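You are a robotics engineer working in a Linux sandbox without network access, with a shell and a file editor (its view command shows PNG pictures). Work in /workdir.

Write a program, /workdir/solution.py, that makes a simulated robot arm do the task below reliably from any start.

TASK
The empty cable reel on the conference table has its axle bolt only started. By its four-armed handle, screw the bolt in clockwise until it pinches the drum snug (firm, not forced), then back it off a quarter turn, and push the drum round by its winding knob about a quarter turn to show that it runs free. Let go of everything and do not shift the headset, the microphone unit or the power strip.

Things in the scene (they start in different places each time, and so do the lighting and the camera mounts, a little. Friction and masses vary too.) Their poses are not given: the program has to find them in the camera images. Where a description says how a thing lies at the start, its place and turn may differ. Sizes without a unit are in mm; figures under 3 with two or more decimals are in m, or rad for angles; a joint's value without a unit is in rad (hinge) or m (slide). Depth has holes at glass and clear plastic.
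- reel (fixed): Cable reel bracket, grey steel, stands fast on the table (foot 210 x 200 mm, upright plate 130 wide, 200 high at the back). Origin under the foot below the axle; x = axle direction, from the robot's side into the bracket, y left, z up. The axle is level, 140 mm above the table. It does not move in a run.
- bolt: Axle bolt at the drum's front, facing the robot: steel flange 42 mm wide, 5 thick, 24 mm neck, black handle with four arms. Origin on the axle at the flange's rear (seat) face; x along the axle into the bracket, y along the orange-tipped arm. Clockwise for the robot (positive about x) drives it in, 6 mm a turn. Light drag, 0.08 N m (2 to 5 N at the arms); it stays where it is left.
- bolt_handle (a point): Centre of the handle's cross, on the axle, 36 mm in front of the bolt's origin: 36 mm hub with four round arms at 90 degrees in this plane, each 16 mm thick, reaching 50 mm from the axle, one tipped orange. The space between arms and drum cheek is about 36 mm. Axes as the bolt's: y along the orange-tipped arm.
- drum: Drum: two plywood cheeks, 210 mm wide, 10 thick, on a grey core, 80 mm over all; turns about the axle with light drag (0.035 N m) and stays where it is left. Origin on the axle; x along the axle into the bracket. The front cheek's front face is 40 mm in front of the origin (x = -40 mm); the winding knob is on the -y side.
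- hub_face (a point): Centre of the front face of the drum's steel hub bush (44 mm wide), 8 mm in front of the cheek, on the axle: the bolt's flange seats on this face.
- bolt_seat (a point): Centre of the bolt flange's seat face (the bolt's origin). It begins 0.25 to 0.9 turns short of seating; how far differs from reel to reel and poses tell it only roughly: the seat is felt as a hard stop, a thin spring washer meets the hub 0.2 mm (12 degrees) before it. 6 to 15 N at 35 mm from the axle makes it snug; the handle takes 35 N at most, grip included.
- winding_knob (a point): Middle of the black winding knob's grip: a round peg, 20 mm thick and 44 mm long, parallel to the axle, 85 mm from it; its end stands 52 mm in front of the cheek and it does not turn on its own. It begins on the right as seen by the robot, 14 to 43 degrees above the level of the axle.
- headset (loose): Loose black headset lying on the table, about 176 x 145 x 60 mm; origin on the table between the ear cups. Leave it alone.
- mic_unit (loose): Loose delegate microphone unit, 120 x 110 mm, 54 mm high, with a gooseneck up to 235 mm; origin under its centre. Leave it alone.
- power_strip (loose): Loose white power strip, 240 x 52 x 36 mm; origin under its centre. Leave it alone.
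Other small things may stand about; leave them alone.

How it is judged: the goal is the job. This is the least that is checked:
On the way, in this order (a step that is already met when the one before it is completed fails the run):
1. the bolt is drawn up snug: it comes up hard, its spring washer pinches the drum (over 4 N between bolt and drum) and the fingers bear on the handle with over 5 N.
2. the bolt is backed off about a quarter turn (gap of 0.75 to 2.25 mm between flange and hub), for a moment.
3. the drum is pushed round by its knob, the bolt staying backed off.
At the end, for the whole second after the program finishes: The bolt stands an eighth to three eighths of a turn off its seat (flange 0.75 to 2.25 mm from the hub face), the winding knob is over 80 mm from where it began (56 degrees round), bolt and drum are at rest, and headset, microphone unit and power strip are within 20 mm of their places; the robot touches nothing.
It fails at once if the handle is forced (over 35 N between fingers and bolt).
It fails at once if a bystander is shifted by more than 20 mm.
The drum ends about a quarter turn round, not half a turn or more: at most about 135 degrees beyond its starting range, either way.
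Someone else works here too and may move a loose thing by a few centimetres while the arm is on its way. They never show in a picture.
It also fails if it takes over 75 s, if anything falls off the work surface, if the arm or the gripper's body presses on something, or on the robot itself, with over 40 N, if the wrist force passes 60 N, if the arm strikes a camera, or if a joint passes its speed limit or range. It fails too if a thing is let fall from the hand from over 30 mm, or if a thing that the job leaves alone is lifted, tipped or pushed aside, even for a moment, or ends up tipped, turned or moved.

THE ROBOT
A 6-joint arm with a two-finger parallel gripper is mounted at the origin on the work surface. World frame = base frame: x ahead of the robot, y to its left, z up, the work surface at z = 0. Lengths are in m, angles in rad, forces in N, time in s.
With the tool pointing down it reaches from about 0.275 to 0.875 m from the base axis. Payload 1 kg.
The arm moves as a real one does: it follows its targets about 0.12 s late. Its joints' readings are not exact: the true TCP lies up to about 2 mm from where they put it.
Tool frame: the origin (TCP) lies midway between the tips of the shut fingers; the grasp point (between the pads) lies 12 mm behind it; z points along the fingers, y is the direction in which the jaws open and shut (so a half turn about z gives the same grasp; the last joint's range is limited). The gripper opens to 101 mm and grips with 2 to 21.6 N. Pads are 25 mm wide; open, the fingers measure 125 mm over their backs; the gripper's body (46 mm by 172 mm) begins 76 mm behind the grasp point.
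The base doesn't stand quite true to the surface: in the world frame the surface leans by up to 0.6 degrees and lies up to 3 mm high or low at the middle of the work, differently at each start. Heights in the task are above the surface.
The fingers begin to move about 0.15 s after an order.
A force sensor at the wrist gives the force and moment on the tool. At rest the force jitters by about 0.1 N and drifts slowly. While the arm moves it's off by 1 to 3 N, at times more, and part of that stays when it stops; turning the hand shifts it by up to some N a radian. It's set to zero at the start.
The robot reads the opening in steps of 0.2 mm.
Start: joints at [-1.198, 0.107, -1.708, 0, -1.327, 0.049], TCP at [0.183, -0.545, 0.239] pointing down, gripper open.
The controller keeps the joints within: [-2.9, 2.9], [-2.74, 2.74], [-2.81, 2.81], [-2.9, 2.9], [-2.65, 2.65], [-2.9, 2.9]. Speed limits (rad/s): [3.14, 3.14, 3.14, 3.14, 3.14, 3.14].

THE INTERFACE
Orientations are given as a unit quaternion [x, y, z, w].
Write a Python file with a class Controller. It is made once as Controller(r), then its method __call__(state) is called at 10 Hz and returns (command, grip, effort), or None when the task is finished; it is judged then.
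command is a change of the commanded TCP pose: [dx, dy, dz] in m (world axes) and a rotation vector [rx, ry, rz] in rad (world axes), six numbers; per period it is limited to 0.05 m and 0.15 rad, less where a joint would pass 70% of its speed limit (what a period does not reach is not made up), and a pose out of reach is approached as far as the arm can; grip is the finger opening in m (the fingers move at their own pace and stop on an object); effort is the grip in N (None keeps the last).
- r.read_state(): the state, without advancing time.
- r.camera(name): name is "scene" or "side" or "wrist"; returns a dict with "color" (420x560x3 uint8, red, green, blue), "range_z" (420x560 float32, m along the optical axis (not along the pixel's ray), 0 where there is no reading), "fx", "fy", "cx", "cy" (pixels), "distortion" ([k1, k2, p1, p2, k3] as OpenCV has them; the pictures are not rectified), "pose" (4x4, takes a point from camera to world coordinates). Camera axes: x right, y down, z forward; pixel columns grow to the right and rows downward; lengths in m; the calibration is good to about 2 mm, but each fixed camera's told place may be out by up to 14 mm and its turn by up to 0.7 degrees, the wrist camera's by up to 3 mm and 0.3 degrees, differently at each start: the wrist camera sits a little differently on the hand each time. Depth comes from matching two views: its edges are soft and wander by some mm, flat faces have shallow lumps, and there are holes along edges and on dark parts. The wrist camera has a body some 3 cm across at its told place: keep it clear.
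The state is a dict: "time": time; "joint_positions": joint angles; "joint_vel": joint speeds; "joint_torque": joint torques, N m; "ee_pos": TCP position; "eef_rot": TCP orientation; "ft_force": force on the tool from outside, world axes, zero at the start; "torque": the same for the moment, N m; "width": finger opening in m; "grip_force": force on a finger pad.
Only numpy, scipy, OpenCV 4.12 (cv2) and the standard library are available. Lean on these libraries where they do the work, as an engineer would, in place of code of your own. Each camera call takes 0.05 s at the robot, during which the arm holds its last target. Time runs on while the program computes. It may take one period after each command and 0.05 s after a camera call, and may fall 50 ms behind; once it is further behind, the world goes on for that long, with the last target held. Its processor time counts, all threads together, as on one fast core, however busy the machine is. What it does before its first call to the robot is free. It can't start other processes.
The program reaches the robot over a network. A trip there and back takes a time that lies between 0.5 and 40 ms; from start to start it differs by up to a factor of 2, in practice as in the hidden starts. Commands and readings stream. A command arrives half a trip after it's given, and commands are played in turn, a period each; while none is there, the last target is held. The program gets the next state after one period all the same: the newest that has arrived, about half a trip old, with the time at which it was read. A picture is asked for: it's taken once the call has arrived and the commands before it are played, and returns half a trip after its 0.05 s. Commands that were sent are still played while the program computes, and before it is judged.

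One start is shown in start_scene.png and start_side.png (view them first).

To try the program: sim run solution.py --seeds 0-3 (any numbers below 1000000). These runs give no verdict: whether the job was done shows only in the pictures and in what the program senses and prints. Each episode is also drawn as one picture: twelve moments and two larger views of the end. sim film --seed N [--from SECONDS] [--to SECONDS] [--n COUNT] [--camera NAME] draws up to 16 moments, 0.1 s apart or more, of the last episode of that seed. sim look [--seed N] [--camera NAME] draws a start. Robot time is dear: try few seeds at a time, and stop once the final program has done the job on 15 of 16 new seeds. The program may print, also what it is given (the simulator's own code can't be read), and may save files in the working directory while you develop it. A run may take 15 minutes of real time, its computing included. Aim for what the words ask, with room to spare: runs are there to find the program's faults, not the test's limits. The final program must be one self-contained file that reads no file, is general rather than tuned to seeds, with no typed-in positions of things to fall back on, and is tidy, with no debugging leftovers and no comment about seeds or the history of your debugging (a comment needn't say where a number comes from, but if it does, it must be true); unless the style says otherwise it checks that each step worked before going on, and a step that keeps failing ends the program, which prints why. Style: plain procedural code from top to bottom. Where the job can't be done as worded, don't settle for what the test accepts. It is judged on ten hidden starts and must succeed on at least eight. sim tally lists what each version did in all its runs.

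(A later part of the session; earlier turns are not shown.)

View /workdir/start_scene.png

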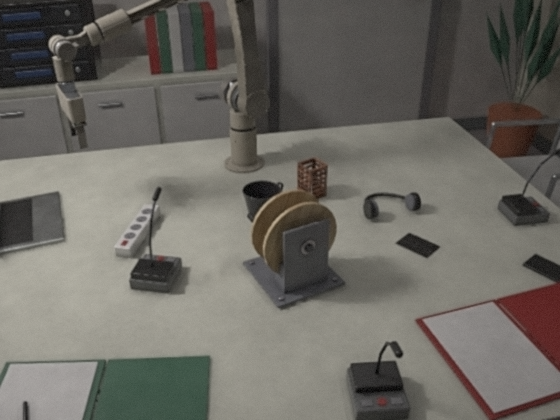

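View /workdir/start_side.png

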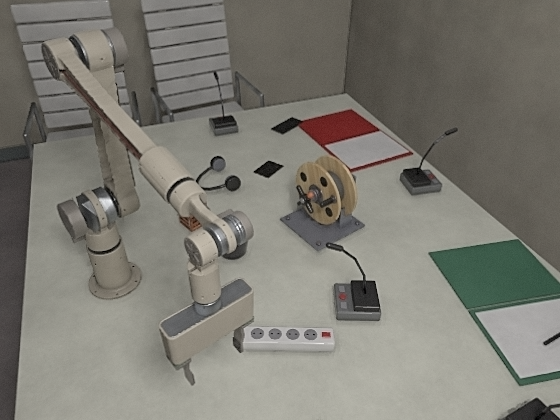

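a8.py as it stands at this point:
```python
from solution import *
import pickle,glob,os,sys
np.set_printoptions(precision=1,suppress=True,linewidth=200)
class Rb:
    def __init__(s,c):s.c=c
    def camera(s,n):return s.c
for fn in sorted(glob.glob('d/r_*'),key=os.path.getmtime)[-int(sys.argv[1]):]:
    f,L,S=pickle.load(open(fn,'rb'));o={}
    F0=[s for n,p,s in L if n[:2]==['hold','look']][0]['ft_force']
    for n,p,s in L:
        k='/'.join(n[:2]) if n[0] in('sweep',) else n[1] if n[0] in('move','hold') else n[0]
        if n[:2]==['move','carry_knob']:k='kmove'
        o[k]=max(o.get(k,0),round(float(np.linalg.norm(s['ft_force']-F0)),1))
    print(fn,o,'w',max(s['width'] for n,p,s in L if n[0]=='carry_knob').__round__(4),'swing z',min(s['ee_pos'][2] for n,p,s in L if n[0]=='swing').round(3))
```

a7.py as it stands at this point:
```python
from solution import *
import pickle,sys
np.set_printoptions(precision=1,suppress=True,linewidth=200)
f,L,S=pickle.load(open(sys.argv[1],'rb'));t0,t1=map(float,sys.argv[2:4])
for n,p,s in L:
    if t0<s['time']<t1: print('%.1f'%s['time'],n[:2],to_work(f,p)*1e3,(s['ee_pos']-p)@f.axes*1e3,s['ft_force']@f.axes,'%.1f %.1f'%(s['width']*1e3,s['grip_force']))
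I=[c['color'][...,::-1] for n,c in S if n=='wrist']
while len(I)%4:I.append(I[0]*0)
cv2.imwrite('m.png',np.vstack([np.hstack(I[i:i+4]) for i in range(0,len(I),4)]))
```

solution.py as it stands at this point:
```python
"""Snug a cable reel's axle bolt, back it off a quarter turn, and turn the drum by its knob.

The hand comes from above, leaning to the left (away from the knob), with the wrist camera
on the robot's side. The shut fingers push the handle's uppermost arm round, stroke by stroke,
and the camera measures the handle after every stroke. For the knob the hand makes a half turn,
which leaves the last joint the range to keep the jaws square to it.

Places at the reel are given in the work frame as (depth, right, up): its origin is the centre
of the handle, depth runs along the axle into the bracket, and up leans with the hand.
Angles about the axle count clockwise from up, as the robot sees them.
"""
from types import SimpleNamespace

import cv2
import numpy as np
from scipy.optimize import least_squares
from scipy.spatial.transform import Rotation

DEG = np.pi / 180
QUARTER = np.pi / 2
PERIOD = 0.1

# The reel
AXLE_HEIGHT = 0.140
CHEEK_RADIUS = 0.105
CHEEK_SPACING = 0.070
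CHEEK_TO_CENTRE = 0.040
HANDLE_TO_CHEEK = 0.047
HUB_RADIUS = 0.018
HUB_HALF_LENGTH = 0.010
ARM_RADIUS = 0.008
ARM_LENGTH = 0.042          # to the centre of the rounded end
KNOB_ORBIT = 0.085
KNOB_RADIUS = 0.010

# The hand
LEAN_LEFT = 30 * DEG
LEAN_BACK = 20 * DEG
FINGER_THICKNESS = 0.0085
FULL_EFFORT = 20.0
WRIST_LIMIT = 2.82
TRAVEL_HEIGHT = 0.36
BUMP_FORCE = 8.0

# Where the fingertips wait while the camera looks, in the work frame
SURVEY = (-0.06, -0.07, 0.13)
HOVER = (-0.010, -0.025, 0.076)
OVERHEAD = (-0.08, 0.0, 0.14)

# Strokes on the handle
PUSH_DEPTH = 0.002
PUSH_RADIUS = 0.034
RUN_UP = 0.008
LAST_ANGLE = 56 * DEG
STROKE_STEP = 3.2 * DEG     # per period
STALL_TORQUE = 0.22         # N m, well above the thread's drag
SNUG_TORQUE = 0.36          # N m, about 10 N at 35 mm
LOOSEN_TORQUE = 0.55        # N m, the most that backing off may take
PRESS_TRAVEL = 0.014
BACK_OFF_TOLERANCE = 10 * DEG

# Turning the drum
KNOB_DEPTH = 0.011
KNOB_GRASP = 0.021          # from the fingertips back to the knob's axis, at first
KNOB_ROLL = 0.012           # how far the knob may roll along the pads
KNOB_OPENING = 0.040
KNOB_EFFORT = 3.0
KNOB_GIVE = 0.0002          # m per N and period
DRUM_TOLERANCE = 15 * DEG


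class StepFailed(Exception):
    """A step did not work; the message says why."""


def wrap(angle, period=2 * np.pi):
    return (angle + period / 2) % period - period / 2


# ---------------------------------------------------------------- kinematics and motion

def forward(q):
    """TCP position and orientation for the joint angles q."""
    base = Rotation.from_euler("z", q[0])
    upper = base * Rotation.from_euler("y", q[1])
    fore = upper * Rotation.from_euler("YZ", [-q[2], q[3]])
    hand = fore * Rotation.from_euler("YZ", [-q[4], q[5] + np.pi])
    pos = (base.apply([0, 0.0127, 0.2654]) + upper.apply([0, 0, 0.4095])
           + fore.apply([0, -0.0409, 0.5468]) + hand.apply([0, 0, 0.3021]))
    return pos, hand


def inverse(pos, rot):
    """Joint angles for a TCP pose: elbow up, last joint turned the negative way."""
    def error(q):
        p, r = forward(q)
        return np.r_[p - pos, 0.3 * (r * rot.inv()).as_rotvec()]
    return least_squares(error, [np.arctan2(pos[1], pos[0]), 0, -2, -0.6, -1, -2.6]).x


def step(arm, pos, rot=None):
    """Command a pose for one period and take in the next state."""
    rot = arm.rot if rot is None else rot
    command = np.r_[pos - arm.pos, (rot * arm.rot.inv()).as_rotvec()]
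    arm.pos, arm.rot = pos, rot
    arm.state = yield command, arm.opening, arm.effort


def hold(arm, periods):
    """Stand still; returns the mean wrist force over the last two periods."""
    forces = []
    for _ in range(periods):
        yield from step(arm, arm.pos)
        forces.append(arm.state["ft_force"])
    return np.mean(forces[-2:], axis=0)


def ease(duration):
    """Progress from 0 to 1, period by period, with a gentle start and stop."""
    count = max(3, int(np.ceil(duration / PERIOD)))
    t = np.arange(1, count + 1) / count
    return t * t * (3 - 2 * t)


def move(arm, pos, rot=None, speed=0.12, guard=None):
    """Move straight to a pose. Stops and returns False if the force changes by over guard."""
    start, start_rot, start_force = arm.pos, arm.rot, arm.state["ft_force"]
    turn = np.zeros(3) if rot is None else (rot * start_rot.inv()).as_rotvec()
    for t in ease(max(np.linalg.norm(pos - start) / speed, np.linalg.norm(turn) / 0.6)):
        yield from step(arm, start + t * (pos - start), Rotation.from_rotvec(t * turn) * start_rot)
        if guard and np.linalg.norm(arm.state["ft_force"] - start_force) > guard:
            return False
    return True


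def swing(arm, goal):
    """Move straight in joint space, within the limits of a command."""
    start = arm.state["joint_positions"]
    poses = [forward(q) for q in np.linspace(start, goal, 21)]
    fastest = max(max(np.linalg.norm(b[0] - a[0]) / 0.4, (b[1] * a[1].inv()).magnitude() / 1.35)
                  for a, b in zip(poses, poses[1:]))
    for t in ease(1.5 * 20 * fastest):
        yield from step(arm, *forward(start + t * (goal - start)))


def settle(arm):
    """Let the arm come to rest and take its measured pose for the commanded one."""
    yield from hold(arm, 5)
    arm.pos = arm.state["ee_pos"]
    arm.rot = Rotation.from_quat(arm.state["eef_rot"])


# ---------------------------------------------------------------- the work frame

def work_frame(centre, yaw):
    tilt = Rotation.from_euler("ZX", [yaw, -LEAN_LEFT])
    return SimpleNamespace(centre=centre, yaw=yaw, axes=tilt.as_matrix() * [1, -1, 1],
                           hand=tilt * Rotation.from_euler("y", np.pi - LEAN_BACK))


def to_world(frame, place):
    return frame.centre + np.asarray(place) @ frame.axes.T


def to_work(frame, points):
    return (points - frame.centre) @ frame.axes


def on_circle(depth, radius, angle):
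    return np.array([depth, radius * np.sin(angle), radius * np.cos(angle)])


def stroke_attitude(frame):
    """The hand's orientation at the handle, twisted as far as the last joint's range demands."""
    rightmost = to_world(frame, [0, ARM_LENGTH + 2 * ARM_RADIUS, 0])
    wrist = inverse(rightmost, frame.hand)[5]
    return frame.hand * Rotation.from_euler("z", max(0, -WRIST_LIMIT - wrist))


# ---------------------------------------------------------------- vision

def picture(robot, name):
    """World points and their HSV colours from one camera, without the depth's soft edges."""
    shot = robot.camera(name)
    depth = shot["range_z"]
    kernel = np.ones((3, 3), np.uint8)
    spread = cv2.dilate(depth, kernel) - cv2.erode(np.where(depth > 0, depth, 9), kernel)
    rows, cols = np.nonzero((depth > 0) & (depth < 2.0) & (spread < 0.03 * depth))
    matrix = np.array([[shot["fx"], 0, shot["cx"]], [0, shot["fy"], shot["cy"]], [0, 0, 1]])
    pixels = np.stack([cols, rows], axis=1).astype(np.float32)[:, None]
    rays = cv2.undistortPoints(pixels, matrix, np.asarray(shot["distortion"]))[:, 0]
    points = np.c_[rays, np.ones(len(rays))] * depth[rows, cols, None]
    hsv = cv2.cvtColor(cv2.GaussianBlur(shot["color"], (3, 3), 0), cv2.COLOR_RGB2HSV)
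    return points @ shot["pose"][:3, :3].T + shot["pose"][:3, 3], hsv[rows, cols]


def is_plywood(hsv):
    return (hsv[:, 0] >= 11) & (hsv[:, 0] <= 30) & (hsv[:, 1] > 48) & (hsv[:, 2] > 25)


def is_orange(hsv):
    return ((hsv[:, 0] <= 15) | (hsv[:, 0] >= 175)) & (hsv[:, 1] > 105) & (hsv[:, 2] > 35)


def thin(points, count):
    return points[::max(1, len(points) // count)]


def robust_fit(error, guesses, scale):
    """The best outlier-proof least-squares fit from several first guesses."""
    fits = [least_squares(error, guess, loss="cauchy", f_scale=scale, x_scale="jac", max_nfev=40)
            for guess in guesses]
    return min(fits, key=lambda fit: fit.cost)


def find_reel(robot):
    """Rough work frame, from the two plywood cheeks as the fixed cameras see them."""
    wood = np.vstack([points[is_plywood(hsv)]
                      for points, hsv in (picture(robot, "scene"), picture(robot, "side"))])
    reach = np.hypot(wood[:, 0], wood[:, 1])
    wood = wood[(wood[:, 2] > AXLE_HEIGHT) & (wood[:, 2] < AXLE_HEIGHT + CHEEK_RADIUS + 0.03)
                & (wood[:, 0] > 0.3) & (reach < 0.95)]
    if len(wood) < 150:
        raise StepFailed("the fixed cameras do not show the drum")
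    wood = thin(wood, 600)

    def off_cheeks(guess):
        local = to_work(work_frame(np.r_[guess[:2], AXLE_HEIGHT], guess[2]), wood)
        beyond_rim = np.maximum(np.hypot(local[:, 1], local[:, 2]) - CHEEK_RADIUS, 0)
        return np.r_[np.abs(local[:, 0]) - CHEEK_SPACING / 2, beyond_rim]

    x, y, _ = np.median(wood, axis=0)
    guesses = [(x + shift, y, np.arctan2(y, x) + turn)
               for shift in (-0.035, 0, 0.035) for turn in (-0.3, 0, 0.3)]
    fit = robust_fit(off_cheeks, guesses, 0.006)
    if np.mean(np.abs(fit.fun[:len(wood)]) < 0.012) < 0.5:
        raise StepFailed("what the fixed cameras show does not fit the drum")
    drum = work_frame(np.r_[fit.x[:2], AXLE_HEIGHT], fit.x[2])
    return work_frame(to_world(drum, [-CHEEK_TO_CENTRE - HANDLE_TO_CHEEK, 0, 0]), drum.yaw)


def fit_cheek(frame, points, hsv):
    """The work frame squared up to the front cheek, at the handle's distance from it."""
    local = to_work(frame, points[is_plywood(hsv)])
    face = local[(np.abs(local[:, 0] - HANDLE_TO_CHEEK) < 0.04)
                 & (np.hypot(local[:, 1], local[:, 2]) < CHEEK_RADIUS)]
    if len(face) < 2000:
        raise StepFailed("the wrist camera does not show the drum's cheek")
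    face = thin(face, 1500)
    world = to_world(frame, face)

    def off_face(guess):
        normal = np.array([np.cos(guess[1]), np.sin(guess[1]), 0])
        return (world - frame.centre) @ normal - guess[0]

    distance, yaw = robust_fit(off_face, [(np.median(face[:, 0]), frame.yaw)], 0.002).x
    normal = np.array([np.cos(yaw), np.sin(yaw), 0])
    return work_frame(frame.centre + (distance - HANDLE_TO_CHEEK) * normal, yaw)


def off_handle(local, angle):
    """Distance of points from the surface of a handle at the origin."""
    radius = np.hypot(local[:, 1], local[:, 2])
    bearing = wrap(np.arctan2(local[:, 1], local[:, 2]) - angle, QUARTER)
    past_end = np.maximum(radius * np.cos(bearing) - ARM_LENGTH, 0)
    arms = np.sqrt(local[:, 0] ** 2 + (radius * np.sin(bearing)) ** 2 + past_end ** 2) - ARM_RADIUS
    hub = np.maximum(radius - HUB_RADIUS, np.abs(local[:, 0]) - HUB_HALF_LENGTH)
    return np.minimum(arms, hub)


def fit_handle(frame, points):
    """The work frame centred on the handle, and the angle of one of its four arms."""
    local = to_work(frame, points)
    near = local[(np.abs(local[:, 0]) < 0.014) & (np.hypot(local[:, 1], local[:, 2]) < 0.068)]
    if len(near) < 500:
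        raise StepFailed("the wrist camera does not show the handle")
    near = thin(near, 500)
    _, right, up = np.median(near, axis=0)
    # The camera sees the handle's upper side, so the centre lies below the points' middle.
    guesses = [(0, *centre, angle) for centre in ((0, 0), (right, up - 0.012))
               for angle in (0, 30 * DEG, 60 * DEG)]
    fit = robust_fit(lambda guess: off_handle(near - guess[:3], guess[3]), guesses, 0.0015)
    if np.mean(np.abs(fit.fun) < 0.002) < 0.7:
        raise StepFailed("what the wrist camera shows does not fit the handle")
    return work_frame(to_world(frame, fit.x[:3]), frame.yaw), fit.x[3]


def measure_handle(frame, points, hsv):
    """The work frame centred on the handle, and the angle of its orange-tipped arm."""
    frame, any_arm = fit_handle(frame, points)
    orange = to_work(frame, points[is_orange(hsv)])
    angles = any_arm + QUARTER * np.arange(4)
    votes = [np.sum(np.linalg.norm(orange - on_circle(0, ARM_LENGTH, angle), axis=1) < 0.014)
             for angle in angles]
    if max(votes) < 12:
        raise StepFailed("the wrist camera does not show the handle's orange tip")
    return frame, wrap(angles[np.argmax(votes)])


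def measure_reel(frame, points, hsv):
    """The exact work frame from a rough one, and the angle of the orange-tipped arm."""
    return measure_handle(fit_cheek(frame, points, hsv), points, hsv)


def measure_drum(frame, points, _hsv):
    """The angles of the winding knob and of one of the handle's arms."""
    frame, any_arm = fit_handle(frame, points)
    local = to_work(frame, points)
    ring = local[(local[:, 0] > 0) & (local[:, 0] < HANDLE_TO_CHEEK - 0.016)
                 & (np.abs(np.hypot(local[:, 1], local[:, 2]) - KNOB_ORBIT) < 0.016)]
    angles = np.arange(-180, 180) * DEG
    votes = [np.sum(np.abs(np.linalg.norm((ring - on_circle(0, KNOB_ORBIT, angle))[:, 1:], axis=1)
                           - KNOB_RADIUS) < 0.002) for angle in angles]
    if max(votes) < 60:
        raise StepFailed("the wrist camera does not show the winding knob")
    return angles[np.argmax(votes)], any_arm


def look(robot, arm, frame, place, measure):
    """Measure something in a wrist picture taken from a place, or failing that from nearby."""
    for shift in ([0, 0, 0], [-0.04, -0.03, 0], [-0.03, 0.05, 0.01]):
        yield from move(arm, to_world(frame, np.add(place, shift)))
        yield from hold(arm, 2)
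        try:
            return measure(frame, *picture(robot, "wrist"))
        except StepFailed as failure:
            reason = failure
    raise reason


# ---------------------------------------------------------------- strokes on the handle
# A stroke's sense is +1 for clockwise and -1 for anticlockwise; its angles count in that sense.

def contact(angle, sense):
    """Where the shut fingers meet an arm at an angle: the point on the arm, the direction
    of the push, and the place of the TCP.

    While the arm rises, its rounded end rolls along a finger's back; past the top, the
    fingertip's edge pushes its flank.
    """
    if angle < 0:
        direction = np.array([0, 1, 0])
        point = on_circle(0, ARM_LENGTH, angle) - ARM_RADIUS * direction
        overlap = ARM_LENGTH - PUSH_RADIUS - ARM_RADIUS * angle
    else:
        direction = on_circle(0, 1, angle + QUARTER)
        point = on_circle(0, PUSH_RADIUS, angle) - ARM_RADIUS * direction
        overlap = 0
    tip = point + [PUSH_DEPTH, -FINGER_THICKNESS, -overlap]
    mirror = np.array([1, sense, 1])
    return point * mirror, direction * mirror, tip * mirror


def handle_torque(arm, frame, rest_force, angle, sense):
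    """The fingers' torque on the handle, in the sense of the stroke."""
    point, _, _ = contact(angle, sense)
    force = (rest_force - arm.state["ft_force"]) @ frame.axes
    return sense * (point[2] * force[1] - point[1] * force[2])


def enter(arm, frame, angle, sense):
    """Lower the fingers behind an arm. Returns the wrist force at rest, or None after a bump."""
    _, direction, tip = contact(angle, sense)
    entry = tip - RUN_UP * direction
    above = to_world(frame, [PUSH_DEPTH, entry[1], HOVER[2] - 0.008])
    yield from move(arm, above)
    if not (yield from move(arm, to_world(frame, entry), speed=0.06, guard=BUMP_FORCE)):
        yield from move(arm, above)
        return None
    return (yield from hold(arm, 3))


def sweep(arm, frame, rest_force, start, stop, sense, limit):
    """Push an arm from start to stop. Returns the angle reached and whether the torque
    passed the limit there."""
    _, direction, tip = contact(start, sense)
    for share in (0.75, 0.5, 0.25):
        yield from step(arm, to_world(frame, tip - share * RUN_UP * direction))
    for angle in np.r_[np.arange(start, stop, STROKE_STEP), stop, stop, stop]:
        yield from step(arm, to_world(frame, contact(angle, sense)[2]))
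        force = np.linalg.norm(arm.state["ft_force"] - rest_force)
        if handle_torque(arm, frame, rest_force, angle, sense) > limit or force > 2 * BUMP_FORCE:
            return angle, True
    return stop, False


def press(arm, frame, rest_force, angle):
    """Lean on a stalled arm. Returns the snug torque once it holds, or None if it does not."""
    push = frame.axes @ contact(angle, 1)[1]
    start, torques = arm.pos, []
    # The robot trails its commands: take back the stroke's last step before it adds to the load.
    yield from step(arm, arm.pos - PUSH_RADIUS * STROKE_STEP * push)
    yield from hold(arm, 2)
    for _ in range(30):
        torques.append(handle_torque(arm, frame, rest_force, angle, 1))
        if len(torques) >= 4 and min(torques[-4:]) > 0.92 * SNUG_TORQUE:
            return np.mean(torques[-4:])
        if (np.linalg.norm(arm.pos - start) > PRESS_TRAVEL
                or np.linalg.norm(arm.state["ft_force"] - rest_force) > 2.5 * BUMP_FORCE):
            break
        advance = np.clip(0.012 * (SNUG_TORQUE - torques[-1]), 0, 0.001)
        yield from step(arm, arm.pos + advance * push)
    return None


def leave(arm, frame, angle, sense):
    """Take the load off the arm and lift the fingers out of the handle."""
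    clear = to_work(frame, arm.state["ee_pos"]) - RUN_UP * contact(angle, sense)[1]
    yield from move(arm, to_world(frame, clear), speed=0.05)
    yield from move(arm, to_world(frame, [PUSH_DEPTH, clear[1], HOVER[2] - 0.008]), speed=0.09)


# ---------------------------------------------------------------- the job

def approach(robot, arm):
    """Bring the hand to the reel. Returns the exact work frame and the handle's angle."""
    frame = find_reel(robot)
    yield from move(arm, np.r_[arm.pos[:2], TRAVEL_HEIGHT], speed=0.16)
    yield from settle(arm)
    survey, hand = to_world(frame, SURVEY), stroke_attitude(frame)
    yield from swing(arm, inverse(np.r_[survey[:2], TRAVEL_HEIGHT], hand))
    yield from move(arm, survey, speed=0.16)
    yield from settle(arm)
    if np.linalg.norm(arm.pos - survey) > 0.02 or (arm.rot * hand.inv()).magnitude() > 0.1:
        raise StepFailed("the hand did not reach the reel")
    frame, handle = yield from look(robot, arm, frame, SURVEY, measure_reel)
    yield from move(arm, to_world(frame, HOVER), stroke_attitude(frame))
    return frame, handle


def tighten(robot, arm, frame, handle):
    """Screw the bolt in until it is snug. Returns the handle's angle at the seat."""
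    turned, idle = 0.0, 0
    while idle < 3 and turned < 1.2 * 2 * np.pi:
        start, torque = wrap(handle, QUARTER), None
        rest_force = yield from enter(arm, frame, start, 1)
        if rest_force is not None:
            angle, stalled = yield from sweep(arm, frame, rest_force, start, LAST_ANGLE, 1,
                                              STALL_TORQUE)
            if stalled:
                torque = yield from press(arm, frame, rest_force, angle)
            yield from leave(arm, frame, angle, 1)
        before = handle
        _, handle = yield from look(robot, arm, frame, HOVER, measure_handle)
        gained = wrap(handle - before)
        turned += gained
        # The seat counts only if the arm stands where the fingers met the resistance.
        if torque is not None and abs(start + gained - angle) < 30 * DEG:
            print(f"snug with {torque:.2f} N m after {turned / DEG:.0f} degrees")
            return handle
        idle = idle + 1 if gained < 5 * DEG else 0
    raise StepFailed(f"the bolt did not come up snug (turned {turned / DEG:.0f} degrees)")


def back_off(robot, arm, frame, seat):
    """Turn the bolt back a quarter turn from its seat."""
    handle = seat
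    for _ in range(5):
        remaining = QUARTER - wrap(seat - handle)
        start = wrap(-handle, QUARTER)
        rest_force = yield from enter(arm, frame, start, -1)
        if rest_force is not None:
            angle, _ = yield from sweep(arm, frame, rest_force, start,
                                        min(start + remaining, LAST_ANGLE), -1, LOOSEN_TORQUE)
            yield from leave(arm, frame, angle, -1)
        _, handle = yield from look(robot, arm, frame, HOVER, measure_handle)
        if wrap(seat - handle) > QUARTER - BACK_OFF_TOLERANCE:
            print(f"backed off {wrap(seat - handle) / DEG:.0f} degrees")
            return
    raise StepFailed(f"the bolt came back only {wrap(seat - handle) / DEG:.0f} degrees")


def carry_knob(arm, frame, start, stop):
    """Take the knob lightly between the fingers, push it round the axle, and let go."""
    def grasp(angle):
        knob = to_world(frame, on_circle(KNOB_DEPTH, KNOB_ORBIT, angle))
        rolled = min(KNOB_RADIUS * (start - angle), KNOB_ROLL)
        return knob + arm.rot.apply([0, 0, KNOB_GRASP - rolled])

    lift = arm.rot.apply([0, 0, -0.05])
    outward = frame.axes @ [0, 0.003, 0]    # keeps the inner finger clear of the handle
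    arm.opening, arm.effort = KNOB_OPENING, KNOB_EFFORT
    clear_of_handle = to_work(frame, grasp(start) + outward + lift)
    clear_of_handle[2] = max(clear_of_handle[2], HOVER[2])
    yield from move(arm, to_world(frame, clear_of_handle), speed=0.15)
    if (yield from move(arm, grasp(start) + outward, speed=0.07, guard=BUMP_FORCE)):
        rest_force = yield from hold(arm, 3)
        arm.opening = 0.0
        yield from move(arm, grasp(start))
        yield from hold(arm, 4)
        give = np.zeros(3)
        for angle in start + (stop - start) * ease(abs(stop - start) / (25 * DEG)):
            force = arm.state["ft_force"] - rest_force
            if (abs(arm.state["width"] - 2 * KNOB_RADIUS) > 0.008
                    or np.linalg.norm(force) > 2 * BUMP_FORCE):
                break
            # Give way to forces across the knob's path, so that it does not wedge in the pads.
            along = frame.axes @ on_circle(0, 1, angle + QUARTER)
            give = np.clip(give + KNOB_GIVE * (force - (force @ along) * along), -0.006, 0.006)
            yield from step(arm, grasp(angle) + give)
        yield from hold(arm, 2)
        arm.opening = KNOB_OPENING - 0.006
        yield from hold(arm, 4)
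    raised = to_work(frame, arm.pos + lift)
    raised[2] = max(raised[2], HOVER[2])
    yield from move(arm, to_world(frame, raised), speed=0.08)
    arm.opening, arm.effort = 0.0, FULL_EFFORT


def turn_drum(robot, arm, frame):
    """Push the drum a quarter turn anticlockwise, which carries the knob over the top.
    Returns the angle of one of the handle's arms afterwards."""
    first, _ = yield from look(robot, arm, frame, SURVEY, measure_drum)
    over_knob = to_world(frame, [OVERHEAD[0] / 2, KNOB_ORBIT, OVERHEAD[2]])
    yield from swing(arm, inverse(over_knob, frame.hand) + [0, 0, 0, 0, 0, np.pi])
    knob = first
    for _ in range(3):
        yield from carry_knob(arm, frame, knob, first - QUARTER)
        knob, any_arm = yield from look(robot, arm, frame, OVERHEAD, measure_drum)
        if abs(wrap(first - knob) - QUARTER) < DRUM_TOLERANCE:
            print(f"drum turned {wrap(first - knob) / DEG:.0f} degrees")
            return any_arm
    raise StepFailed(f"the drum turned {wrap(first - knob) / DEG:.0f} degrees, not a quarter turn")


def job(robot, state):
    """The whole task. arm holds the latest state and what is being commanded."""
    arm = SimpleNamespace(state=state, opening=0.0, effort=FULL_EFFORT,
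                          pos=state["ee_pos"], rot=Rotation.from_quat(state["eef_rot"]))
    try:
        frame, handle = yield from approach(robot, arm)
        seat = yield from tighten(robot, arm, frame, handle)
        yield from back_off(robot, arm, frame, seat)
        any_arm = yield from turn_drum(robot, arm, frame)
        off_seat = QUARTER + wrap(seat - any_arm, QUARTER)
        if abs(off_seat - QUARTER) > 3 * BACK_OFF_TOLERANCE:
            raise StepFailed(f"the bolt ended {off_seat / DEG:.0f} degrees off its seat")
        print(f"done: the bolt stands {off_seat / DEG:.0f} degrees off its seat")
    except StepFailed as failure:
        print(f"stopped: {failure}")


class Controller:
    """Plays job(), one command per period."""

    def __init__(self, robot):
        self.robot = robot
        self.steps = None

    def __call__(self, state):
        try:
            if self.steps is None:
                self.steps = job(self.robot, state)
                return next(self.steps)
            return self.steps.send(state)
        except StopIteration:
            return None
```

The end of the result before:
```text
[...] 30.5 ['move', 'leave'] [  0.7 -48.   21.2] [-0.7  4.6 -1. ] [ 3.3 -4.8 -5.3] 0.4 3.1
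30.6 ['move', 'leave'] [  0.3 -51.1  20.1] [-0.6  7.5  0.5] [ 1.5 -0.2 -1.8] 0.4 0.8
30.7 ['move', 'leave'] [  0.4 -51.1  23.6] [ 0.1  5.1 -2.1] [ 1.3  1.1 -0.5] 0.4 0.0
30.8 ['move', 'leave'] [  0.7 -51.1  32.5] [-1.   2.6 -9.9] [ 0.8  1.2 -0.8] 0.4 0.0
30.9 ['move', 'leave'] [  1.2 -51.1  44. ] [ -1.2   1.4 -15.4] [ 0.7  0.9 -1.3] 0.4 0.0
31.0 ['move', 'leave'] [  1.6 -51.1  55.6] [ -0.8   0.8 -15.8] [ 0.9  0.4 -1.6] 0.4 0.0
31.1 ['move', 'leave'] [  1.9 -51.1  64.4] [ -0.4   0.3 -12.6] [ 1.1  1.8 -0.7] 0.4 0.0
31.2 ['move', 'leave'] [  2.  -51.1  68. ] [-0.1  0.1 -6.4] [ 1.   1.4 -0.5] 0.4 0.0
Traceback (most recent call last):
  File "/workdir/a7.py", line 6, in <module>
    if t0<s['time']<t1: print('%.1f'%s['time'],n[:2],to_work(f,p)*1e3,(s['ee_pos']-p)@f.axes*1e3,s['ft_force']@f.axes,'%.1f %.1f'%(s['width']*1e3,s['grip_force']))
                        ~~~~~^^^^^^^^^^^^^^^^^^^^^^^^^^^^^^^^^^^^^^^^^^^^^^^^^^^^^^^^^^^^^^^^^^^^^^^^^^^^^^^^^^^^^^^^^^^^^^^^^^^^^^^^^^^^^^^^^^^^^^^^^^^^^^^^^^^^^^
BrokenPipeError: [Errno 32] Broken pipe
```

```bash
cd /workdir; python3 - <<'E'
s=open('solution.py').read()
def rep(a,b):
    global s
    assert s.count(a)==1,a
    s=s.replace(a,b)
rep("STROKE_STEP = 3.2 * DEG     # per period\n","STROKE_STEP = 0.002         # fingertip travel per period\nTORQUE_JUMP = 0.06          # N m per period\n")
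rep("arm.pos - PUSH_RADIUS * STROKE_STEP * push","arm.pos - STROKE_STEP * push")
a=s.index('    _, direction, tip = contact(start, sense)');b=s.index('def press(')
s=s[:a]+'''    _, direction, tip = contact(start, sense)
    for short_by in np.arange(RUN_UP - STROKE_STEP, STROKE_STEP / 2, -STROKE_STEP):
        yield from step(arm, to_world(frame, tip - short_by * direction))
    angle, torque, periods_at_stop = start, 0.0, 0
    while periods_at_stop < 3:
        tip = contact(angle, sense)[2]
        yield from step(arm, to_world(frame, tip))
        before, torque = torque, handle_torque(arm, frame, rest_force, angle, sense)
        if torque > limit or np.linalg.norm(arm.state["ft_force"] - rest_force) > 2 * BUMP_FORCE:
            return angle, True
        if angle >= stop:
            periods_at_stop += 1
        elif torque - before < TORQUE_JUMP:     # after a jump, wait a period: it may be the seat
            per_degree = np.linalg.norm(contact(angle + DEG, sense)[2] - tip)
            angle = min(angle + DEG * STROKE_STEP / per_degree, stop)
    return stop, False


'''+s[b:]
rep('''    for t in ease(1.5 * 20 * fastest):
''','''    ramp = np.arange(1, np.ceil(20 * fastest / PERIOD) + 5) / 5
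    speeds = np.minimum(1, np.minimum(ramp, ramp[::-1]))
    for t in np.cumsum(speeds) / speeds.sum():
''')
open('solution.py','w').write(s)
E
awk 'length>100' solution.py; cat solution.py dbg_tail.py > dbg.py; sim run dbg.py --seeds 2005,2006,1005 | grep -v -e ' t[0-9]' -e drawn; python3 a8.py 3
```

```text
seed 2005: ran (62.74 s, 0.15 s of it while the program computed)
  peaks (forces smoothed over 0.04 s; joint_speed as a share of its limit): {'wrist_N': 9.3, 'joint_speed': 0.37}
  printed:
    reel [0.555 0.019 0.138] 13.0 coarse err [-7.8  5.4 -5.8]
    snug with 0.35 N m after 317 degrees
    backed off 93 degrees
    drum turned 93 degrees
    done: the bolt stands 93 degrees off its seat
    qmin [-1.2  -0.38 -2.26 -0.8  -1.56 -2.76] qmax [ 0.68  0.12 -1.52  0.   -0.72  0.49]
    d/r_0.555_0.019.pkl
seed 2006: ran (55.7 s, 0.07 s of it while the program computed)
  peaks (forces smoothed over 0.04 s; joint_speed as a share of its limit): {'wrist_N': 11.59, 'joint_speed': 0.38}
  printed:
    reel [0.573 0.055 0.14 ] -5.4 coarse err [-14.   -5.3   2.5]
    snug with 0.45 N m after 254 degrees
    backed off 85 degrees
    drum turned 90 degrees
    done: the bolt stands 85 degrees off its seat
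    qmin [-1.2  -0.11 -2.04 -0.73 -1.56 -2.43] qmax [ 0.69  0.22 -1.52  0.   -1.01  0.83]
    d/r_0.573_0.055.pkl
seed 1005: ran (55.2 s, 0.14 s of it while the program computed)
  peaks (forces smoothed over 0.04 s; joint_speed as a share of its limit): {'wrist_N': 14.12, 'joint_speed': 0.36}
  printed:
    reel [ 0.542 -0.145  0.137] 9.5 coarse err [ -9.4 -12.4   3.7]
    snug with 0.42 N m after 308 degrees
    backed off 89 degrees
    drum turned 93 degrees
    done: the bolt stands 88 degrees off its seat
    qmin [-1.2  -0.54 -2.38 -0.79 -1.55 -2.82] qmax [ 0.32  0.11 -1.53  0.   -0.56  0.21]
    d/r_0.542_-0.145.pkl
3 run
d/r_0.573_0.055.pkl {'approach': 2.6, 'settle': 1.5, 'swing': 4.0, 'look': 2.1, 'enter': 1.8, 'sweep/tighten': 5.9, 'leave': 11.2, 'press': 11.1, 'sweep/back_off': 5.2, 'kmove': 2.1, 'carry_knob': 4.8} w 0.02 swing z 0.216
d/r_0.542_-0.145.pkl {'approach': 2.1, 'settle': 1.2, 'swing': 2.9, 'look': 1.8, 'enter': 1.9, 'sweep/tighten': 10.4, 'leave': 14.2, 'press': 14.6, 'sweep/back_off': 5.7, 'kmove': 2.1, 'carry_knob': 9.4} w 0.02 swing z 0.213
d/r_0.555_0.019.pkl {'approach': 2.3, 'settle': 0.6, 'swing': 3.2, 'look': 2.0, 'enter': 2.3, 'sweep/tighten': 8.2, 'leave': 9.1, 'press': 9.5, 'sweep/back_off': 6.1, 'kmove': 1.8, 'carry_knob': 8.1} w 0.0202 swing z 0.214
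```

```bash
cd /workdir; sim run solution.py --seeds 3000-3007
```

```text
seed 3000: ran (55.88 s, 0.06 s of it while the program computed)
  peaks (forces smoothed over 0.04 s; joint_speed as a share of its limit): {'wrist_N': 11.14, 'joint_speed': 0.37}
  printed:
    snug with 0.37 N m after 257 degrees
    backed off 91 degrees
    drum turned 94 degrees
    done: the bolt stands 91 degrees off its seat
seed 3001: ran (45.47 s)
  peaks (forces smoothed over 0.04 s; joint_speed as a share of its limit): {'wrist_N': 5.96, 'joint_speed': 0.24}
  printed:
    stopped: the bolt did not come up snug (turned 283 degrees)
seed 3002: ran (55.0 s, 0.06 s of it while the program computed)
  peaks (forces smoothed over 0.04 s; joint_speed as a share of its limit): {'wrist_N': 11.65, 'joint_speed': 0.36}
  printed:
    snug with 0.36 N m after 284 degrees
    backed off 87 degrees
    drum turned 94 degrees
    done: the bolt stands 86 degrees off its seat
seed 3003: ran (59.2 s)
  peaks (forces smoothed over 0.04 s; joint_speed as a share of its limit): {'wrist_N': 10.85, 'joint_speed': 0.37}
  printed:
    snug with 0.37 N m after 285 degrees
    backed off 91 degrees
    drum turned 90 degrees
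    done: the bolt stands 90 degrees off its seat
seed 3004: ran (57.39 s, 0.07 s of it while the program computed)
  peaks (forces smoothed over 0.04 s; joint_speed as a share of its limit): {'wrist_N': 11.1, 'joint_speed': 0.37}
  printed:
    snug with 0.36 N m after 262 degrees
    backed off 89 degrees
    drum turned 94 degrees
    done: the bolt stands 89 degrees off its seat
seed 3005: ran (41.78 s, 0.07 s of it while the program computed)
  peaks (forces smoothed over 0.04 s; joint_speed as a share of its limit): {'wrist_N': 11.12, 'joint_speed': 0.38}
  printed:
    snug with 0.36 N m after 133 degrees
    backed off 85 degrees
    drum turned 95 degrees
    done: the bolt stands 85 degrees off its seat
seed 3006: ran (54.8 s, 0.06 s of it while the program computed)
  peaks (forces smoothed over 0.04 s; joint_speed as a share of its limit): {'wrist_N': 11.19, 'joint_speed': 0.37}
  printed:
    snug with 0.36 N m after 298 degrees
    backed off 86 degrees
    drum turned 90 degrees
    done: the bolt stands 86 degrees off its seat
seed 3007: ran (58.23 s, 0.05 s of it while the program computed)
  peaks (forces smoothed over 0.04 s; joint_speed as a share of its limit): {'wrist_N': 11.53, 'joint_speed': 0.37}
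  printed:
    snug with 0.36 N m after 236 degrees
    backed off 93 degrees
    drum turned 90 degrees
    done: the bolt stands 93 degrees off its seat
seed 3000 drawn, picture: /workdir/pics/film_54_3000.png
seed 3001 drawn, picture: /workdir/pics/film_54_3001.png
seed 3002 drawn, picture: /workdir/pics/film_54_3002.png
seed 3003 drawn, picture: /workdir/pics/film_54_3003.png
seed 3004 drawn, picture: /workdir/pics/film_54_3004.png
seed 3005 drawn, picture: /workdir/pics/film_54_3005.png
seed 3006 drawn, picture: /workdir/pics/film_54_3006.png
seed 3007 drawn, picture: /workdir/pics/film_54_3007.png
8 run
```

```bash
cd /workdir; sim run dbg.py --seeds 3001 | tee t.txt; f=$(grep -o 'd/r_.*pkl' t.txt); python3 a7.py $f 41 46 | grep sweep
```

```text
seed 3001: ran (45.47 s)
  peaks (forces smoothed over 0.04 s; joint_speed as a share of its limit): {'wrist_N': 5.96, 'joint_speed': 0.24}
  printed:
     t7.2 handle -60.7 [-1.7 -6.7  7.1]
    reel [0.619 0.024 0.143] 0.1 coarse err [-0.5 -6.7  7.1]
     t12.2 handle -41.9 [0.9 0.2 0.5]
     t19.3 handle 47.9 [2.4 0.2 0.4]
     t26.2 handle 137.5 [3.9 0.2 0.3]
     t33.1 handle -137.7 [5.3 0.3 0.3]
     t36.8 handle -137.7 [5.3 0.3 0.3]
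     t40.4 handle -137.5 [ 5.2 -0.2  0.3]
     t44.1 handle -137.6 [5.2 0.2 0.4]
    stopped: the bolt did not come up snug (turned 283 degrees)
    qmin [-1.2  -0.03 -1.96 -0.75 -1.56 -2.55] qmax [ 0.59  0.24 -1.51  0.   -0.98  0.05]
    d/r_0.619_0.024.pkl
seed 3001 drawn, picture: /workdir/pics/film_55_3001.png
1 run
41.8 ['sweep', 'tighten'] [ 2.   4.1 34.5] [-0.5 -1.8  0.5] [-0.9 -2.1  0.3] 0.4 0.0
41.9 ['sweep', 'tighten'] [ 2.   5.6 33.2] [-0.2 -2.3  1.2] [-0.3 -1.9  0. ] 0.4 0.0
42.0 ['sweep', 'tighten'] [ 2.   7.1 31.8] [-0.6 -2.4  0.5] [-0.6 -2.3  0.4] 0.4 0.0
42.1 ['sweep', 'tighten'] [ 2.   8.6 30.5] [-0.6 -2.3  0.5] [-0.2 -2.5  0.2] 0.4 0.0
42.2 ['sweep', 'tighten'] [ 2.  10.3 29.5] [-0.5 -2.4  0.5] [-0.9 -2.5  0.4] 0.4 0.0
42.3 ['sweep', 'tighten'] [ 2.  11.9 28.3] [-0.6 -2.4  0.4] [-0.7 -2.  -0.2] 0.4 0.0
42.4 ['sweep', 'tighten'] [ 2.  13.5 27.1] [-0.5 -2.2  0.7] [-0.6 -2.6  0.2] 0.4 0.0
42.5 ['sweep', 'tighten'] [ 2.  15.  25.8] [-0.4 -2.3  1. ] [-1.  -2.6  0.7] 0.4 0.3
42.6 ['sweep', 'tighten'] [ 2.  15.2 25.6] [-0.2 -1.9  0.6] [-1.3 -3.7  1.3] 0.4 1.0
42.7 ['sweep', 'tighten'] [ 2.  15.2 25.6] [-0.1 -1.7  0.3] [-1.5 -4.2  2.2] 0.4 1.3
42.8 ['sweep', 'tighten'] [ 2.  15.2 25.6] [-0.1 -1.5  0.3] [-1.8 -4.2  2.6] 0.4 1.5
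```

```bash
cd /workdir; python3 - <<'E'
s=open('solution.py').read()
def rep(a,b):
    global s
    assert s.count(a)==1,a
    s=s.replace(a,b)
rep("LAST_ANGLE = 56 * DEG\n","FIRST_ANGLE = -50 * DEG\nLAST_ANGLE = 56 * DEG\nSHORTEST_STROKE = 28 * DEG  # enough to load a seated bolt despite calibration error and flex\n")
rep('''def handle_torque(''','''def stroke_end(start):
    return max(LAST_ANGLE, start + SHORTEST_STROKE)


def handle_torque(''')
rep("start, torque = wrap(handle, QUARTER), None","start, torque = (handle - FIRST_ANGLE) % QUARTER + FIRST_ANGLE, None")
rep("rest_force, start, LAST_ANGLE, 1,","rest_force, start, stroke_end(start), 1,")
rep("abs(start + gained - angle) < 30 * DEG","abs(start + gained - angle) < 35 * DEG")
a=s.index('    handle = seat\n');b=s.index('        if wrap(seat - handle) > QUARTER')
s=s[:a]+'''    handle, shortfall = seat, 0.0
    for _ in range(5):
        start = wrap(-handle, QUARTER)
        remaining = QUARTER - wrap(seat - handle)
        stop = min(start + remaining + shortfall, stroke_end(start))
        rest_force = yield from enter(arm, frame, start, -1)
        if rest_force is not None:
            angle, _ = yield from sweep(arm, frame, rest_force, start, stop, -1, LOOSEN_TORQUE)
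            yield from leave(arm, frame, angle, -1)
        before = handle
        _, handle = yield from look(robot, arm, frame, HOVER, measure_handle)
        if rest_force is not None:
            shortfall = np.clip(angle - start - wrap(before - handle), 0, SHORTEST_STROKE / 2)
'''+s[b:]
open('solution.py','w').write(s)
E
awk 'length>100' solution.py; cat solution.py dbg_tail.py > dbg.py; sim run dbg.py --seeds 3001,0,2006 | grep -v drawn; python3 a8.py 3
```

```text
seed 3001: ran (59.1 s, 0.07 s of it while the program computed)
  peaks (forces smoothed over 0.04 s; joint_speed as a share of its limit): {'wrist_N': 9.56, 'joint_speed': 0.38}
  printed:
     t7.2 handle -60.7 [-1.7 -6.7  7.1]
    reel [0.619 0.024 0.143] 0.1 coarse err [-0.5 -6.7  7.1]
     t12.2 handle -40.7 [0.8 0.2 0.4]
     t19.3 handle 47.8 [2.4 0.1 0.5]
     t26.2 handle 137.5 [3.9 0.2 0.3]
     t33.1 handle -137.7 [5.3 0.3 0.3]
     t37.9 handle -137.7 [5.3 0.2 0.3]
    snug with 0.38 N m after 283 degrees
     t44.9 handle 135.6 [3.8 0.3 0.4]
    backed off 87 degrees
     t46.0 knob 83
     t57.7 knob -9
    drum turned 92 degrees
    done: the bolt stands 87 degrees off its seat
    qmin [-1.2  -0.08 -1.99 -0.76 -1.56 -2.59] qmax [ 0.6   0.24 -1.51  0.   -0.9   0.67]
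    d/r_0.619_0.024.pkl
seed 0: ran (41.7 s, 0.07 s of it while the program computed)
  peaks (forces smoothed over 0.04 s; joint_speed as a share of its limit): {'wrist_N': 10.55, 'joint_speed': 0.39}
  printed:
     t7.0 handle 87.7 [0.6 4.6 1.7]
    reel [0.632 0.017 0.144] -17.2 coarse err [3.  4.6 1.7]
     t12.9 handle 144.9 [ 1.2 -0.5  0.2]
     t20.4 handle -136.8 [ 2.5 -0.6  0.2]
    snug with 0.34 N m after 135 degrees
     t27.4 handle 133.5 [ 0.9 -0.6  0.1]
    backed off 90 degrees
     t28.5 knob 95
     t40.3 knob 3
    drum turned 92 degrees
    done: the bolt stands 89 degrees off its seat
    qmin [-1.2   0.07 -1.89 -0.72 -1.58 -2.37] qmax [ 0.56  0.39 -1.48  0.   -1.06  0.89]
    d/r_0.632_0.017.pkl
seed 2006: ran (55.48 s, 0.06 s of it while the program computed)
  peaks (forces smoothed over 0.04 s; joint_speed as a share of its limit): {'wrist_N': 11.56, 'joint_speed': 0.38}
  printed:
     t7.0 handle -22.4 [-1.3 -5.1  2.4]
    reel [0.573 0.055 0.14 ] -5.4 coarse err [-14.   -5.3   2.5]
     t13.7 handle 55.2 [1.8 0.2 0.2]
     t20.4 handle 144.4 [3.3 0.1 0.1]
     t27.0 handle -128.6 [4.8 0.1 0.1]
     t31.3 handle -128.6 [4.8 0.1 0.1]
    snug with 0.45 N m after 254 degrees
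     t35.4 handle -151.1 [4.4 0.2 0.1]
     t41.5 handle 140.9 [3.4 0.2 0.1]
    backed off 91 degrees
     t42.6 knob 79
     t54.0 knob -11
    drum turned 90 degrees
    done: the bolt stands 90 degrees off its seat
    qmin [-1.2  -0.11 -2.04 -0.73 -1.56 -2.42] qmax [ 0.69  0.22 -1.52  0.   -1.01  0.83]
    d/r_0.573_0.055.pkl
3 run
d/r_0.632_0.017.pkl {'approach': 4.5, 'settle': 3.7, 'swing': 5.1, 'look': 5.1, 'enter': 1.5, 'sweep/tighten': 6.2, 'leave': 10.3, 'press': 10.2, 'sweep/back_off': 4.2, 'kmove': 5.0, 'carry_knob': 9.3} w 0.02 swing z 0.22
d/r_0.573_0.055.pkl {'approach': 2.6, 'settle': 1.5, 'swing': 4.0, 'look': 2.3, 'enter': 1.8, 'sweep/tighten': 5.9, 'leave': 11.3, 'press': 11.1, 'sweep/back_off': 4.1, 'kmove': 1.9, 'carry_knob': 4.4} w 0.02 swing z 0.216
d/r_0.619_0.024.pkl {'approach': 3.4, 'settle': 2.6, 'swing': 5.2, 'look': 4.5, 'enter': 1.6, 'sweep/tighten': 6.2, 'leave': 9.3, 'press': 8.5, 'sweep/back_off': 6.8, 'kmove': 4.8, 'carry_knob': 8.7} w 0.0222 swing z 0.219
```

```bash
cd /workdir; sim run solution.py --seeds 4000-4007
```

```text
seed 4000: ran (58.26 s, 0.06 s of it while the program computed)
  peaks (forces smoothed over 0.04 s; joint_speed as a share of its limit): {'wrist_N': 10.54, 'joint_speed': 0.38}
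  printed:
    snug with 0.36 N m after 273 degrees
    backed off 91 degrees
    drum turned 90 degrees
    done: the bolt stands 91 degrees off its seat
seed 4001: ran (62.38 s, 0.06 s of it while the program computed)
  peaks (forces smoothed over 0.04 s; joint_speed as a share of its limit): {'wrist_N': 9.14, 'joint_speed': 0.39}
  printed:
    snug with 0.37 N m after 321 degrees
    backed off 92 degrees
    drum turned 92 degrees
    done: the bolt stands 91 degrees off its seat
seed 4002: ran (60.06 s, 0.05 s of it while the program computed)
  peaks (forces smoothed over 0.04 s; joint_speed as a share of its limit): {'wrist_N': 10.88, 'joint_speed': 0.39}
  printed:
    snug with 0.36 N m after 314 degrees
    backed off 94 degrees
    drum turned 94 degrees
    done: the bolt stands 94 degrees off its seat
seed 4003: ran (53.9 s)
  peaks (forces smoothed over 0.04 s; joint_speed as a share of its limit): {'wrist_N': 13.34, 'joint_speed': 0.37}
  printed:
    snug with 0.52 N m after 194 degrees
    backed off 91 degrees
    drum turned 95 degrees
    done: the bolt stands 91 degrees off its seat
seed 4004: ran (60.87 s, 0.06 s of it while the program computed)
  peaks (forces smoothed over 0.04 s; joint_speed as a share of its limit): {'wrist_N': 10.13, 'joint_speed': 0.39}
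  printed:
    snug with 0.40 N m after 293 degrees
    backed off 92 degrees
    drum turned 95 degrees
    done: the bolt stands 92 degrees off its seat
seed 4005: ran (41.48 s, 0.05 s of it while the program computed)
  peaks (forces smoothed over 0.04 s; joint_speed as a share of its limit): {'wrist_N': 11.51, 'joint_speed': 0.37}
  printed:
    snug with 0.35 N m after 136 degrees
    backed off 84 degrees
    drum turned 92 degrees
    done: the bolt stands 85 degrees off its seat
seed 4006: ran (39.7 s)
  peaks (forces smoothed over 0.04 s; joint_speed as a share of its limit): {'wrist_N': 10.38, 'joint_speed': 0.38}
  printed:
    snug with 0.36 N m after 106 degrees
    backed off 80 degrees
    drum turned 90 degrees
    done: the bolt stands 80 degrees off its seat
seed 4007: ran (10.02 s)
  peaks (forces smoothed over 0.04 s; joint_speed as a share of its limit): {'wrist_N': 0.9, 'joint_speed': 0.23}
  printed:
    stopped: the wrist camera does not show the handle's orange tip
seed 4000 drawn, picture: /workdir/pics/film_66_4000.png
seed 4001 drawn, picture: /workdir/pics/film_66_4001.png
seed 4002 drawn, picture: /workdir/pics/film_66_4002.png
seed 4003 drawn, picture: /workdir/pics/film_66_4003.png
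seed 4004 drawn, picture: /workdir/pics/film_66_4004.png
seed 4005 drawn, picture: /workdir/pics/film_66_4005.png
seed 4006 drawn, picture: /workdir/pics/film_66_4006.png
seed 4007 drawn, picture: /workdir/pics/film_66_4007.png
8 run
```

```bash
cd /workdir; sed -i "s/    if _F\[0\]:/    pickle.dump(_SH,open('d\/last_%d.pkl'%len(_SH),'wb'))\n    if _F[0]:/" dbg_tail.py; cat solution.py dbg_tail.py > dbg.py; sim run dbg.py --seeds 4003,4007 | tee t.txt; f=$(grep -o 'd/r_.*pkl' t.txt|head -1); python3 a7.py $f 0 75 >t2.txt; grep -B10 -A8 -m1 press t2.txt; python3 - <<'E'
from solution import *
import pickle
S=pickle.load(open('d/last_5.pkl','rb'))
cv2.imwrite('m.png',np.hstack([c['color'][...,::-1] for n,c in S[2:]]))
class Rb:
    def __init__(s,c):s.c=c
    def camera(s,n):return s.c[n]
f=find_reel(Rb(dict(S[:2])))
for x in S[2:]:
    P,H=picture(Rb(dict([x])),'wrist');g,a=fit_handle(fit_cheek(f,P,H),P);l=to_work(g,P)
    for k in range(4):
        m=np.linalg.norm(l-on_circle(0,.042,a+k*QUARTER),axis=1)<.014
        print(round((a+k*QUARTER)/DEG),m.sum(),is_orange(H[m]).sum(),np.percentile(H[m],[50,90],axis=0).tolist() if m.any() else '')
E
```

View /workdir/m.png

```text
seed 4003: ran (53.98 s, 0.08 s of it while the program computed)
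  peaks (forces smoothed over 0.04 s; joint_speed as a share of its limit): {'wrist_N': 13.34, 'joint_speed': 0.37}
  printed:
     t7.1 handle -51.2 [-0.2  1.1 -3.2]
    reel [0.471 0.01  0.138] 0.5 coarse err [-7.2  1.2 -3.2]
     t12.2 handle -25.7 [0.8 0.1 0.7]
     t18.4 handle 54.4 [2.1 0.2 0.6]
     t25.2 handle 140.9 [3.6 0.2 0.5]
     t29.7 handle 142.7 [3.7 0.1 0.7]
    snug with 0.52 N m after 194 degrees
     t33.7 handle 114.3 [3.2 0.2 0.7]
     t39.4 handle 51.7 [2.2 0.3 0.6]
    backed off 91 degrees
     t40.5 knob 104
     t52.5 knob 9
    drum turned 95 degrees
    done: the bolt stands 91 degrees off its seat
    qmin [-1.2  -0.47 -2.36 -0.77 -1.55 -2.52] qmax [ 0.78  0.11 -1.53  0.   -0.85  0.76]
    d/r_0.471_0.010.pkl
seed 4007: ran (10.02 s)
  peaks (forces smoothed over 0.04 s; joint_speed as a share of its limit): {'wrist_N': 0.9, 'joint_speed': 0.23}
  printed:
    FAIL the wrist camera does not show the handle's orange tip
    FAIL the wrist camera does not show the handle's orange tip
    FAIL the wrist camera does not show the handle's orange tip
    stopped: the wrist camera does not show the handle's orange tip
    qmin [-1.2   0.07 -1.85 -0.58 -1.64 -2.22] qmax [ 0.82  0.25 -1.52  0.   -1.33  0.05]
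seed 4003 drawn, picture: /workdir/pics/film_68_4003.png
seed 4007 drawn, picture: /workdir/pics/film_68_4007.png
2 run
26.9 ['sweep', 'tighten'] [  2.  -49.   19.1] [-0.1 -2.  -0.4] [-0.6 -1.9  0.6] 0.4 0.0
27.0 ['sweep', 'tighten'] [  2.  -47.   19.1] [-0.4 -2.6 -0.9] [-0.8 -2.3  0.2] 0.4 0.0
27.1 ['sweep', 'tighten'] [  2.  -45.   19.1] [-0.3 -2.5 -0.8] [-0.2 -2.3 -0.3] 0.4 0.0
27.2 ['sweep', 'tighten'] [  2.  -43.   19.1] [-0.3 -2.5 -0.6] [-0.3 -2.3  0. ] 0.4 0.0
27.3 ['sweep', 'tighten'] [  2.  -41.6  20.6] [-0.4 -1.9 -2. ] [-0.6 -1.9  0.5] 0.4 0.0
27.4 ['sweep', 'tighten'] [  2.  -40.1  21.9] [-0.4 -1.8 -2.5] [-0.6 -1.9  0.3] 0.4 0.0
27.5 ['sweep', 'tighten'] [  2.  -38.6  23.2] [-0.7 -2.1 -2.8] [-0.4 -2.6 -0.4] 0.4 0.2
27.6 ['sweep', 'tighten'] [  2.  -37.1  24.5] [-1.  -3.4 -3.5] [ 0.7 -4.1 -1.4] 0.4 0.9
27.7 ['sweep', 'tighten'] [  2.  -37.1  24.5] [-1.1 -2.3 -2.3] [ 0.5 -5.3 -1.9] 0.4 1.7
27.8 ['sweep', 'tighten'] [  2.  -35.5  25.7] [-1.2 -3.8 -3.4] [ 1.2 -6.6 -3.4] 0.4 2.1
27.9 ['press', 'tighten'] [  2.  -37.5  25.7] [-1.3 -1.7 -3.2] [ 2.5 -8.3 -5.3] 0.4 3.1
28.0 ['hold', 'press'] [  2.  -37.5  25.7] [-1.5 -1.6 -2.9] [ 2.7 -8.4 -5.6] 0.4 3.2
28.1 ['hold', 'press'] [  2.  -37.5  25.7] [-1.6 -1.6 -2.7] [ 2.1 -9.3 -6.6] 0.4 3.6
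28.2 ['press', 'tighten'] [  2.  -37.5  25.7] [-1.6 -1.5 -2.6] [ 2.4 -9.9 -7.2] 0.4 3.9
28.3 ['press', 'tighten'] [  2.  -37.5  25.7] [-1.6 -1.5 -2.6] [  2.1 -10.4  -7.7] 0.4 4.2
28.4 ['press', 'tighten'] [  2.  -37.5  25.7] [-1.6 -1.4 -2.6] [  2.3 -11.2  -8.6] 0.4 4.5
28.5 ['move', 'leave'] [  1.6 -39.9  25. ] [-1.2  1.1 -1.8] [  2.5 -11.4  -9.2] 0.4 4.6
28.6 ['move', 'leave'] [  0.8 -44.5  23.8] [-0.5  5.5  0. ] [ 1.1 -9.2 -7.3] 0.4 3.8
28.7 ['move', 'leave'] [  0.4 -46.9  23.1] [0.3 7.6 1.9] [-1.6 -5.  -3.2] 0.4 1.5
5 555 0 [[20.0, 12.0, 48.0], [30.0, 26.0, 56.0]]
95 312 0 [[15.0, 8.0, 64.0], [30.0, 10.0, 76.0]]
185 127 0 [[9.0, 80.0, 115.0], [10.0, 100.0, 125.0]]
275 432 0 [[20.0, 12.0, 46.0], [30.0, 28.0, 55.0]]
95 230 0 [[20.0, 10.0, 58.0], [30.0, 17.0, 66.0]]
185 126 4 [[9.0, 86.5, 101.0], [11.0, 104.0, 108.5]]
275 386 0 [[20.0, 19.0, 42.0], [23.0, 35.5, 53.0]]
365 451 0 [[20.0, 17.0, 42.0], [30.0, 28.0, 54.0]]
5 351 0 [[20.0, 11.0, 46.0], [30.0, 18.0, 59.0]]
95 293 0 [[20.0, 10.0, 57.0], [30.0, 15.800000000000011, 68.0]]
185 75 0 [[9.0, 82.0, 99.0], [10.0, 99.60000000000001, 117.60000000000001]]
275 338 0 [[20.0, 19.0, 39.0], [23.0, 30.0, 43.0]]
```

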